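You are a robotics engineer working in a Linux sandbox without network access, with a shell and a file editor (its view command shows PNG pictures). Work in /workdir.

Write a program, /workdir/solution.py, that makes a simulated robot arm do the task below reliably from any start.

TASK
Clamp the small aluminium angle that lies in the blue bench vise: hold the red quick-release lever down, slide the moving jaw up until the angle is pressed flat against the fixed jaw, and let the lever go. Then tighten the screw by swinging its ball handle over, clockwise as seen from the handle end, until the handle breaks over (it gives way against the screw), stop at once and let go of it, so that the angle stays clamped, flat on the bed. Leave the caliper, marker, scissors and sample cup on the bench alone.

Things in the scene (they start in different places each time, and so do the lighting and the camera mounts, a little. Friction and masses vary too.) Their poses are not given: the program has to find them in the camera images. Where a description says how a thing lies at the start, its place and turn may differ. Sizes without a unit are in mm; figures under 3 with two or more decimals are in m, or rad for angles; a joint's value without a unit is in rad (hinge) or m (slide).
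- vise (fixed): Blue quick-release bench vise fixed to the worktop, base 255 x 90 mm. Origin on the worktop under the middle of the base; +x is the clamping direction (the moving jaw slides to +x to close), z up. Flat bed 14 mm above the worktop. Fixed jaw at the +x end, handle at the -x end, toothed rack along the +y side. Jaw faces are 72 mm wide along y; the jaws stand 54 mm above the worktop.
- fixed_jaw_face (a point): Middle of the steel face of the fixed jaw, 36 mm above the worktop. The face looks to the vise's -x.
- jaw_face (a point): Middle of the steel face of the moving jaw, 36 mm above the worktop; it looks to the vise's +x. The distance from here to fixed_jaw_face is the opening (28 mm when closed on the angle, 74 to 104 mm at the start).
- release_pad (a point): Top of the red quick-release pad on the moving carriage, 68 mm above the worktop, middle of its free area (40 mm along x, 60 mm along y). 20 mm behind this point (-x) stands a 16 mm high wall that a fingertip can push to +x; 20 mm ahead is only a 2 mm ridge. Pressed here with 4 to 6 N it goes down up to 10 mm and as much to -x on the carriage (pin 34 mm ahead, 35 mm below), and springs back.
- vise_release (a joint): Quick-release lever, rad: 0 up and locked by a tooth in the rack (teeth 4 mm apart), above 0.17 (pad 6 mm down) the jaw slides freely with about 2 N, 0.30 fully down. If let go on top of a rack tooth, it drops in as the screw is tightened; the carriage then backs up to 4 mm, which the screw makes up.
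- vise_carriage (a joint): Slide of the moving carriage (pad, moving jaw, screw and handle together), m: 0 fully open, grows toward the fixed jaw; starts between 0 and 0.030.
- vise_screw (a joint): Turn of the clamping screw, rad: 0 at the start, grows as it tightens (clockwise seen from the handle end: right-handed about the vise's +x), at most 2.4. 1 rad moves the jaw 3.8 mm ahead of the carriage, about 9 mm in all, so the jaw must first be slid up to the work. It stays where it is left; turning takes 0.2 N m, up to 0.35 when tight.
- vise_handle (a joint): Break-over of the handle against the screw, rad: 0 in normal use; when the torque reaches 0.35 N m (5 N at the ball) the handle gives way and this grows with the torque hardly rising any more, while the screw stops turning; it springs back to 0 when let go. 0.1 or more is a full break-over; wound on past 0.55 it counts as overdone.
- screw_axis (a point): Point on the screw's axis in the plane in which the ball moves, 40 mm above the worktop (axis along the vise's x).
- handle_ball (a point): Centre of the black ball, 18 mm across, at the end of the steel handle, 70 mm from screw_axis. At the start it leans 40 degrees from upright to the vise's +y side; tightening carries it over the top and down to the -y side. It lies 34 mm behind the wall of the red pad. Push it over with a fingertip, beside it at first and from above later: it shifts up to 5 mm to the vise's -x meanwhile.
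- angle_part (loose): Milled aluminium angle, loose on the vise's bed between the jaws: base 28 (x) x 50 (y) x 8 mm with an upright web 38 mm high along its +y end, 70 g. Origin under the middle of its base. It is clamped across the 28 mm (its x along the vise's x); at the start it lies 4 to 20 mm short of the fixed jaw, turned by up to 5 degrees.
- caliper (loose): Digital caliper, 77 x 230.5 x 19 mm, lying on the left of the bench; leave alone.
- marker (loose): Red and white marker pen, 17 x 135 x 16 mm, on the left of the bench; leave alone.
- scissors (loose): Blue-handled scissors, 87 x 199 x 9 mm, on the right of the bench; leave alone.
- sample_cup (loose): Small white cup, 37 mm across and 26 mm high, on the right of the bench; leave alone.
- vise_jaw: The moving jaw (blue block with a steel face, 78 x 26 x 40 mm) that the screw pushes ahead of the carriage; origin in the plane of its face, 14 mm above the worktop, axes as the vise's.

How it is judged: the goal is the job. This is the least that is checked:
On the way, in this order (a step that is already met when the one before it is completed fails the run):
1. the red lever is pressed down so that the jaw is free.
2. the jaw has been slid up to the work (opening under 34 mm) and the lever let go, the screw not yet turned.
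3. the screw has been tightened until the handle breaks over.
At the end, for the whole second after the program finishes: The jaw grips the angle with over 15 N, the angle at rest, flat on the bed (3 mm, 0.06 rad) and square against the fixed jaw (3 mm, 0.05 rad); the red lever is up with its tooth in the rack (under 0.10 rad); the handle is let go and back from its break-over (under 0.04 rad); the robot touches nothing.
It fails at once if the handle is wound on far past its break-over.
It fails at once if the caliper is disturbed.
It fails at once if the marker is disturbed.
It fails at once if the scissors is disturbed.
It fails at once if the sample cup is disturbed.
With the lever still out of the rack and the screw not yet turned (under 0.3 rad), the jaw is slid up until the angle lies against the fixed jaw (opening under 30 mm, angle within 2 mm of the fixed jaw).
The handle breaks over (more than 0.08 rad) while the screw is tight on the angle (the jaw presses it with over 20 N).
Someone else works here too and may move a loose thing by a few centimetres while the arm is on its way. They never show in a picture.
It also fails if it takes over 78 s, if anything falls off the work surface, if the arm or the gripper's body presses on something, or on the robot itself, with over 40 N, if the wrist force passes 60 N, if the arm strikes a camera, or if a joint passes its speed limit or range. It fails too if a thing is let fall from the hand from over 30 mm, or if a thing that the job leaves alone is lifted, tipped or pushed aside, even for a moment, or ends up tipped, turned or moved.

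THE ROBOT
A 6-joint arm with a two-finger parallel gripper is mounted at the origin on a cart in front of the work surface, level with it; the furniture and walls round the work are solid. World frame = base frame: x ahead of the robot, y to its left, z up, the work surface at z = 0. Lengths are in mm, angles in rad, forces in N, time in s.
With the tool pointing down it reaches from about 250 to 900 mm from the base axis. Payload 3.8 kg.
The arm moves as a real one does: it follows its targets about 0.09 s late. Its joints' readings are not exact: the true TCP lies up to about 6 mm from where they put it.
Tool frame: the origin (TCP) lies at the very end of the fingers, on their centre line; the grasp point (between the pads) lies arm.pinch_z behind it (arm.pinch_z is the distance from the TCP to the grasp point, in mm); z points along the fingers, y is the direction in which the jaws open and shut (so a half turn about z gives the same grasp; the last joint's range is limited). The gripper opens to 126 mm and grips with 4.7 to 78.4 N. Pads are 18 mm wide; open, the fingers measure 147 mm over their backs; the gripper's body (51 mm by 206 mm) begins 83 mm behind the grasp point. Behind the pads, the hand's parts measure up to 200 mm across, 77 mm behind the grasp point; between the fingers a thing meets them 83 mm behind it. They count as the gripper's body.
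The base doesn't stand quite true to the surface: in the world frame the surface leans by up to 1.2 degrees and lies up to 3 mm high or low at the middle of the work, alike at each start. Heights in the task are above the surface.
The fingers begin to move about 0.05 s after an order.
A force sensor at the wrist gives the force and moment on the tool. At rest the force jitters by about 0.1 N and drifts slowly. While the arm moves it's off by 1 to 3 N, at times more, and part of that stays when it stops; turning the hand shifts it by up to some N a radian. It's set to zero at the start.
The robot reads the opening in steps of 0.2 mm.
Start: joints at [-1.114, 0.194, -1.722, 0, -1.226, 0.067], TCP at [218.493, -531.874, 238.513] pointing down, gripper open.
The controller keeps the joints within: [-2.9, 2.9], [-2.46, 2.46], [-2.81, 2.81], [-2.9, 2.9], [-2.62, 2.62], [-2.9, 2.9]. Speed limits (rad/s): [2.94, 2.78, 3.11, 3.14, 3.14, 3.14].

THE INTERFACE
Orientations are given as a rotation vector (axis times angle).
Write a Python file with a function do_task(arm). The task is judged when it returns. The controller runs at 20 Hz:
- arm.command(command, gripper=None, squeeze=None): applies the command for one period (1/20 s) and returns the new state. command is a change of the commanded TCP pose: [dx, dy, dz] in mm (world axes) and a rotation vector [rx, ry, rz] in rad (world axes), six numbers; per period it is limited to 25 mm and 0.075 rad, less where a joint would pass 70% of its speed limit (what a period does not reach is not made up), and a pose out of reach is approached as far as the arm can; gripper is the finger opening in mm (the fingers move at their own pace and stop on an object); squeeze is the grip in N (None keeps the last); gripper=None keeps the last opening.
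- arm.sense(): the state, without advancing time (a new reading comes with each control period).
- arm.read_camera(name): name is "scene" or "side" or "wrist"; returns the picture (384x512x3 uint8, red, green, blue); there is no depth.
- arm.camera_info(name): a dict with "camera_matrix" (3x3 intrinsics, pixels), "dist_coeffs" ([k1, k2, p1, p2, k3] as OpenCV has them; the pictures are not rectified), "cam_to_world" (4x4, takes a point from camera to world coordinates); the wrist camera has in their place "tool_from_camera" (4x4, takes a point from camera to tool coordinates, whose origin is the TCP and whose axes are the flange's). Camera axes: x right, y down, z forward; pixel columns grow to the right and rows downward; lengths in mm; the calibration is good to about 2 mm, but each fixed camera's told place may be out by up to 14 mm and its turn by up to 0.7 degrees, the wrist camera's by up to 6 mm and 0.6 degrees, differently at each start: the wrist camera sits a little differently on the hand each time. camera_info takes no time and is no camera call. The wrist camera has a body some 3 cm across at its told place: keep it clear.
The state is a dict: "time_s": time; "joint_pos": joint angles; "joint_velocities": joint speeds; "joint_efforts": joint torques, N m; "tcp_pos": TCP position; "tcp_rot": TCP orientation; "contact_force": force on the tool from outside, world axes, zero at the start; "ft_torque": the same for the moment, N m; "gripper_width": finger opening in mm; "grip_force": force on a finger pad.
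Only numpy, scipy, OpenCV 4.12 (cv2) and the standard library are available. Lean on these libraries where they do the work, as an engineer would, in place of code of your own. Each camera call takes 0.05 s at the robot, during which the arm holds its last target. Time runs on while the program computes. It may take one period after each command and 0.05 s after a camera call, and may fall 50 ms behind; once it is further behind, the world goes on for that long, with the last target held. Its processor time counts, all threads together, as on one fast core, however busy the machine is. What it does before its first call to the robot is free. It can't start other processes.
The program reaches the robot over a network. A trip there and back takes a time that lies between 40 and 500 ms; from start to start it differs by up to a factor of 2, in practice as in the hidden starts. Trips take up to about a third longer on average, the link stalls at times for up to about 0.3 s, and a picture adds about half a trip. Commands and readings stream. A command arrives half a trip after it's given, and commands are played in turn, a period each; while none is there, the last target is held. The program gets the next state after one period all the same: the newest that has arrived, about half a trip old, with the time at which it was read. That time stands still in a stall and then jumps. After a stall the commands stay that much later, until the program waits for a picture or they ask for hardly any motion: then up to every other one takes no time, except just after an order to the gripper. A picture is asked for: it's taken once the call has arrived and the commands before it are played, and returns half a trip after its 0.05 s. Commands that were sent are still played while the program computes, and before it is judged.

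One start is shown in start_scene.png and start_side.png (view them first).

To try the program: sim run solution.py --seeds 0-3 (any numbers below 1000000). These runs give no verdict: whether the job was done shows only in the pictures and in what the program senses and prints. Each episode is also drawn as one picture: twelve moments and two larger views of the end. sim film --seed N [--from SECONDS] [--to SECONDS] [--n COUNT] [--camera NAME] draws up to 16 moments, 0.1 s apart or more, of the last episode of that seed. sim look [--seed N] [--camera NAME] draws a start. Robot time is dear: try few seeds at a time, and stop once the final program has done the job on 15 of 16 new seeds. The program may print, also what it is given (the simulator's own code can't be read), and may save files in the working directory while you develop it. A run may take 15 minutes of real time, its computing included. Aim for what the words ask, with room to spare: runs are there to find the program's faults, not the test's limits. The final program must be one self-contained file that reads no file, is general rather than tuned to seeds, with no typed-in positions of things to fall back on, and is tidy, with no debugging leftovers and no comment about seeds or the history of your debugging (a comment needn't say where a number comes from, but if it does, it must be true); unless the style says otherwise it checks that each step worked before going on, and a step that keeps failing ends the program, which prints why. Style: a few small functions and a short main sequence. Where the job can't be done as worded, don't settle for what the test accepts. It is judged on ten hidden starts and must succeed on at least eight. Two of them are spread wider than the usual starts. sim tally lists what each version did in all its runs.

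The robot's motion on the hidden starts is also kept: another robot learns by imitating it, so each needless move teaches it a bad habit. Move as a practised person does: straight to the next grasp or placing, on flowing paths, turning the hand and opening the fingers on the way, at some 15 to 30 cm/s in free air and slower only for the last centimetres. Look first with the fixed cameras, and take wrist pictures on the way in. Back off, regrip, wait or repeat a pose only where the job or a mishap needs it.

View /workdir/start_scene.png

View /workdir/start_side.png

```bash
cd /workdir; ls -la; sim --help; sim run --help; sim look --help; sim film --help; nproc; python3 -V
```

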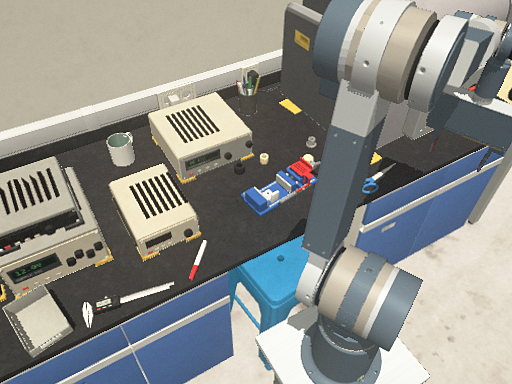

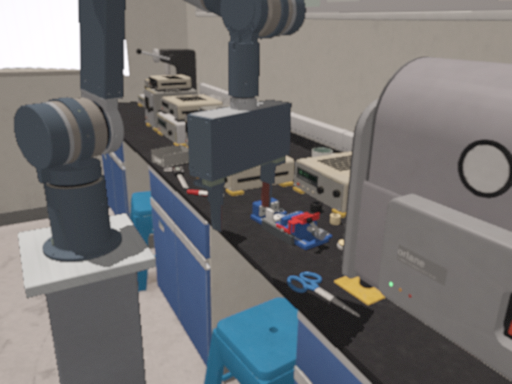

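```text
total 604
drwxr-xr-x  3 agent agent   4096 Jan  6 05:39 .
drwxr-xr-x 23 root  root    4096 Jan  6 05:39 ..
drwxr-xr-x  2 agent agent   4096 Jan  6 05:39 pics
-rw-r--r--  1 agent agent 353402 Jan  1  1970 start_scene.png
-rw-r--r--  1 agent agent 246996 Jan  1  1970 start_side.png
usage: sim [-h] {run,look,film,tally} ...

positional arguments:
  {run,look,film,tally}

options:
  -h, --help            show this help message and exit
usage: sim run [-h] [--seeds SEEDS] [--film] program

positional arguments:
  program

options:
  -h, --help     show this help message and exit
  --seeds SEEDS
  --film
usage: sim look [-h] [--seed SEED] [--camera CAMERA]

options:
  -h, --help       show this help message and exit
  --seed SEED
  --camera CAMERA
usage: sim film [-h] [--seed SEED] [--from START] [--to STOP] [--n N]
                [--camera CAMERA]

options:
  -h, --help       show this help message and exit
  --seed SEED
  --from START
  --to STOP
  --n N
  --camera CAMERA
4
Python 3.13.15
```

```bash
cd /workdir; for s in 0 1 2 3; do for c in scene side wrist; do sim look --seed $s --camera $c; done; done; ls pics; sim tally
```

```text
picture: /workdir/pics/look_1.png
picture: /workdir/pics/look_2.png
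picture: /workdir/pics/look_3.png
picture: /workdir/pics/look_4.png
picture: /workdir/pics/look_5.png
picture: /workdir/pics/look_6.png
picture: /workdir/pics/look_7.png
picture: /workdir/pics/look_8.png
picture: /workdir/pics/look_9.png
picture: /workdir/pics/look_10.png
picture: /workdir/pics/look_11.png
picture: /workdir/pics/look_12.png
look_1.png
look_10.png
look_11.png
look_12.png
look_2.png
look_3.png
look_4.png
look_5.png
look_6.png
look_7.png
look_8.png
look_9.png
no runs yet
```

```bash
cd /workdir; python3 -c "
import cv2,numpy as np
r=[]
for s in range(4):
    r.append(np.hstack([cv2.imread(f'pics/look_{s*3+i+1}.png') for i in range(3)]))
print(r[0].shape)
cv2.imwrite('m.png',np.vstack(r))"
```

View /workdir/m.png

```text
(384, 1536, 3)
```

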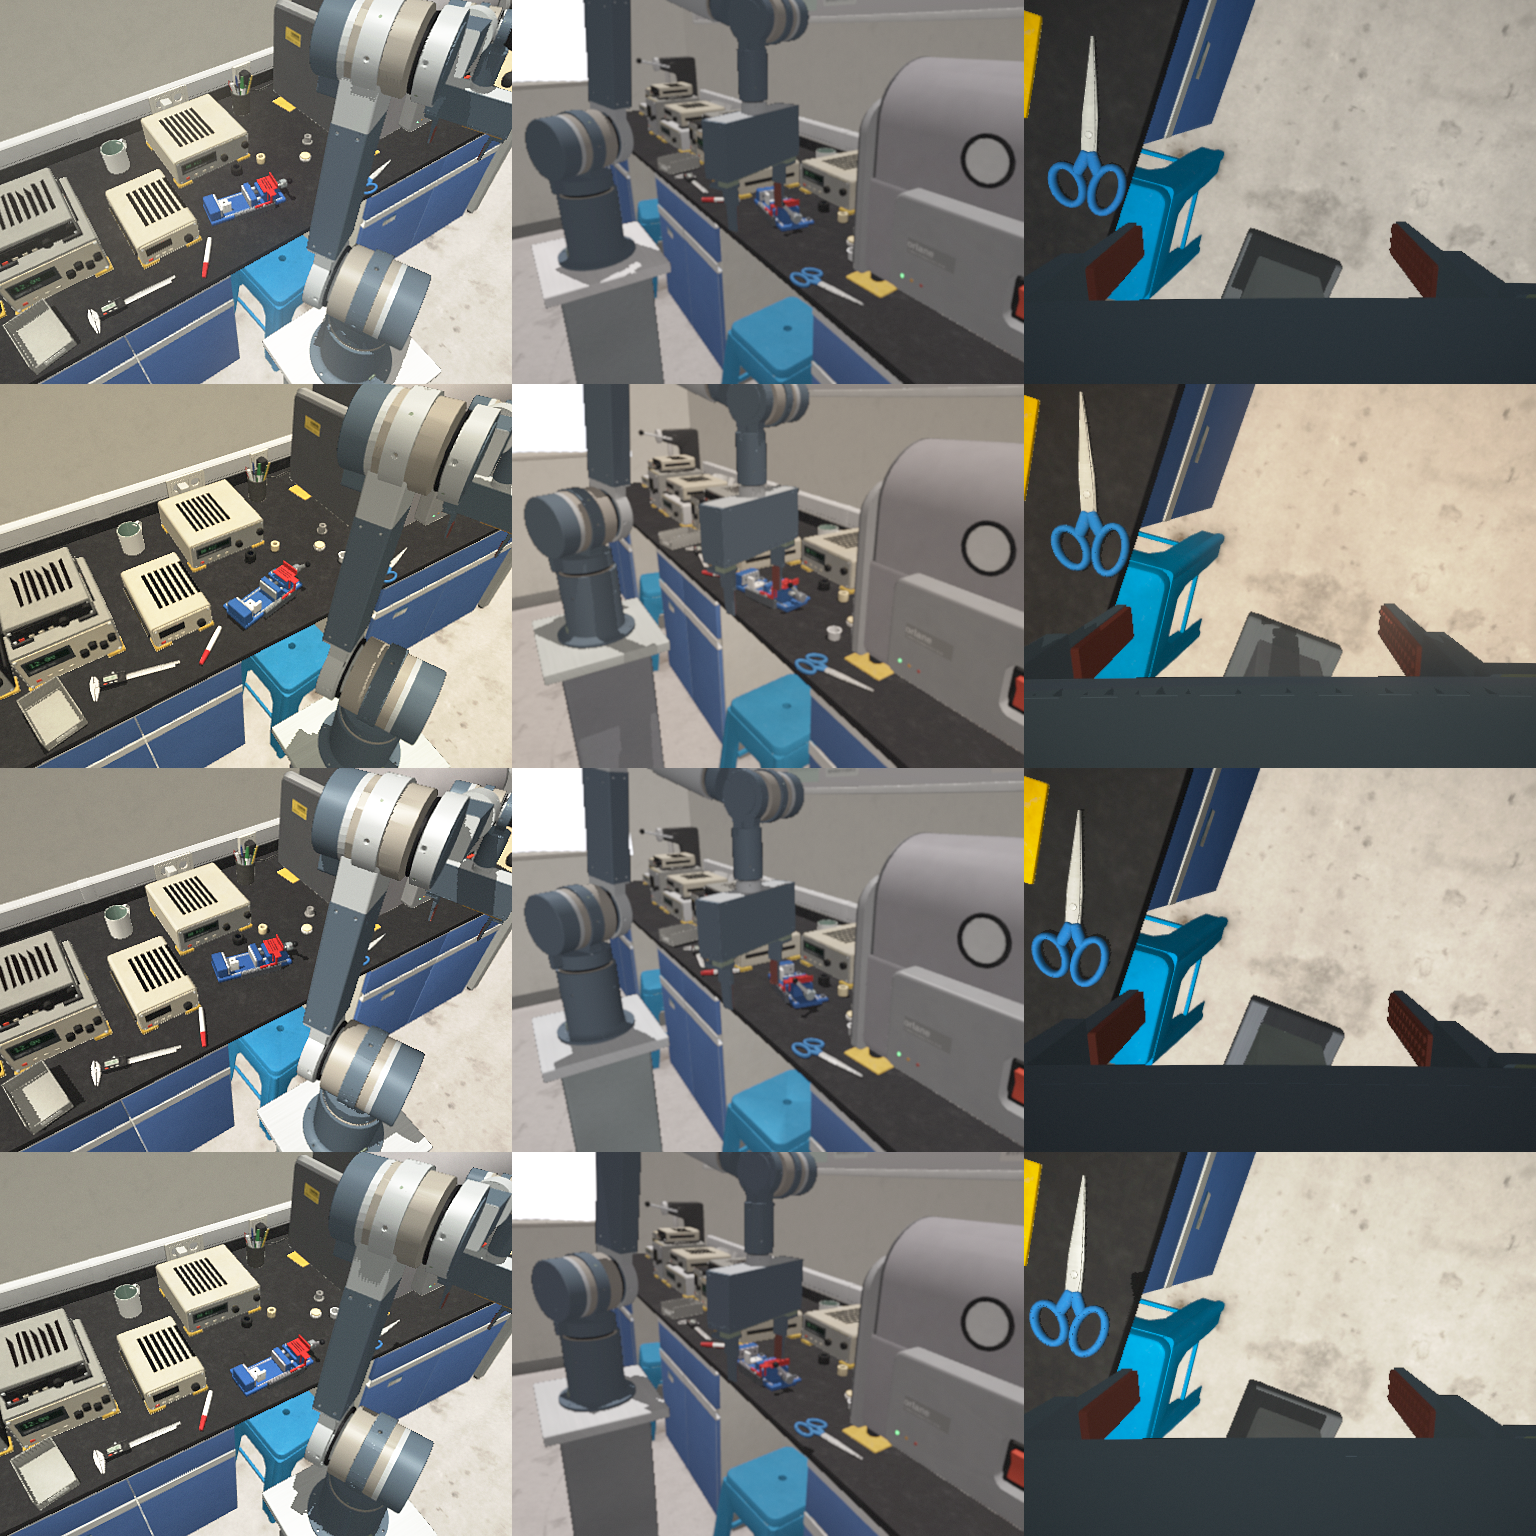

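```bash
cd /workdir; mkdir -p d; cat > p0.py <<'E'
import numpy as np, cv2, pickle
def do_task(arm):
    np.set_printoptions(precision=3,suppress=True)
    print(arm.sense(), arm.pinch_z, [a for a in dir(arm) if a[0]!='_'])
    D={}
    for c in ('scene','side','wrist'):
        i=arm.camera_info(c); print(c,i)
        D[c]=(i,arm.read_camera(c)); print(arm.sense()['time_s'])
    pickle.dump(D,open('d/p0.pkl','wb'))
E
sim run p0.py --seeds 0; ls d pics
```

```text
seed 0: ran (1.92 s)
  peaks (forces smoothed over 0.04 s; joint_speed as a share of its limit): {'wrist_N': 0.06, 'joint_speed': 0.0}
  printed:
    {'time_s': 0.0, 'joint_pos': array([-1.114,  0.194, -1.723,  0.   , -1.226,  0.067]), 'joint_velocities': array([ 0.001,  0.   ,  0.008, -0.001,  0.   , -0.   ]), 'joint_efforts': array([ -0.389, -33.328,  34.316,  -0.918,   0.019,   0.007]), 'tcp_pos': array([ 218.301, -531.426,  237.71 ]), 'tcp_rot': array([-2.609,  1.749,  0.002]), 'contact_force': array([0., 0., 0.]), 'ft_torque': array([-0., -0.,  0.]), 'grip_force': 0.0, 'gripper_width': 126.08500000000001} 11.5 ['MotionError', 'camera_info', 'command', 'pinch_z', 'read_camera', 'sense']
    scene {'camera_matrix': array([[434.437,   0.   , 256.733],
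           [  0.   , 434.437, 194.836],
           [  0.   ,   0.   ,   1.   ]]), 'dist_coeffs': array([0.032, 0.   , 0.   , 0.   , 0.   ]), 'cam_to_world': array([[  -0.552,   -0.616,    0.562, -250.426],
           [  -0.833,    0.437,   -0.339,  384.477],
           [  -0.037,   -0.656,   -0.754, 1079.269],
           [   0.   ,    0.   ,    0.   ,    1.   ]])}
    0.1417
    side {'camera_matrix': array([[449.333,   0.   , 258.602],
           [  0.   , 449.333, 192.321],
           [  0.   ,   0.   ,   1.   ]]), 'dist_coeffs': array([0.059, 0.   , 0.   , 0.   , 0.   ]), 'cam_to_world': array([[    0.858,    -0.205,     0.471,  -150.164],
           [   -0.512,    -0.273,     0.814, -1213.693],
           [   -0.038,    -0.94 ,    -0.339,   558.337],
           [    0.   ,     0.   ,     0.   ,     1.   ]])}
    0.375
    wrist {'camera_matrix': array([[364.411,   0.   , 255.911],
           [  0.   , 364.411, 183.757],
           [  0.   ,   0.   ,   1.   ]]), 'dist_coeffs': array([0.036, 0.   , 0.   , 0.   , 0.   ]), 'tool_from_camera': array([[   0.001,   -0.975,   -0.222,   65.047],
           [   1.   ,    0.001,    0.   ,    9.205],
           [   0.   ,   -0.222,    0.975, -179.607],
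           [   0.   ,    0.   ,    0.   ,    1.   ]])}
    0.575
1 run
d:
p0.pkl

pics:
look_1.png
look_10.png
look_11.png
look_12.png
look_2.png
look_3.png
look_4.png
look_5.png
look_6.png
look_7.png
look_8.png
look_9.png
```

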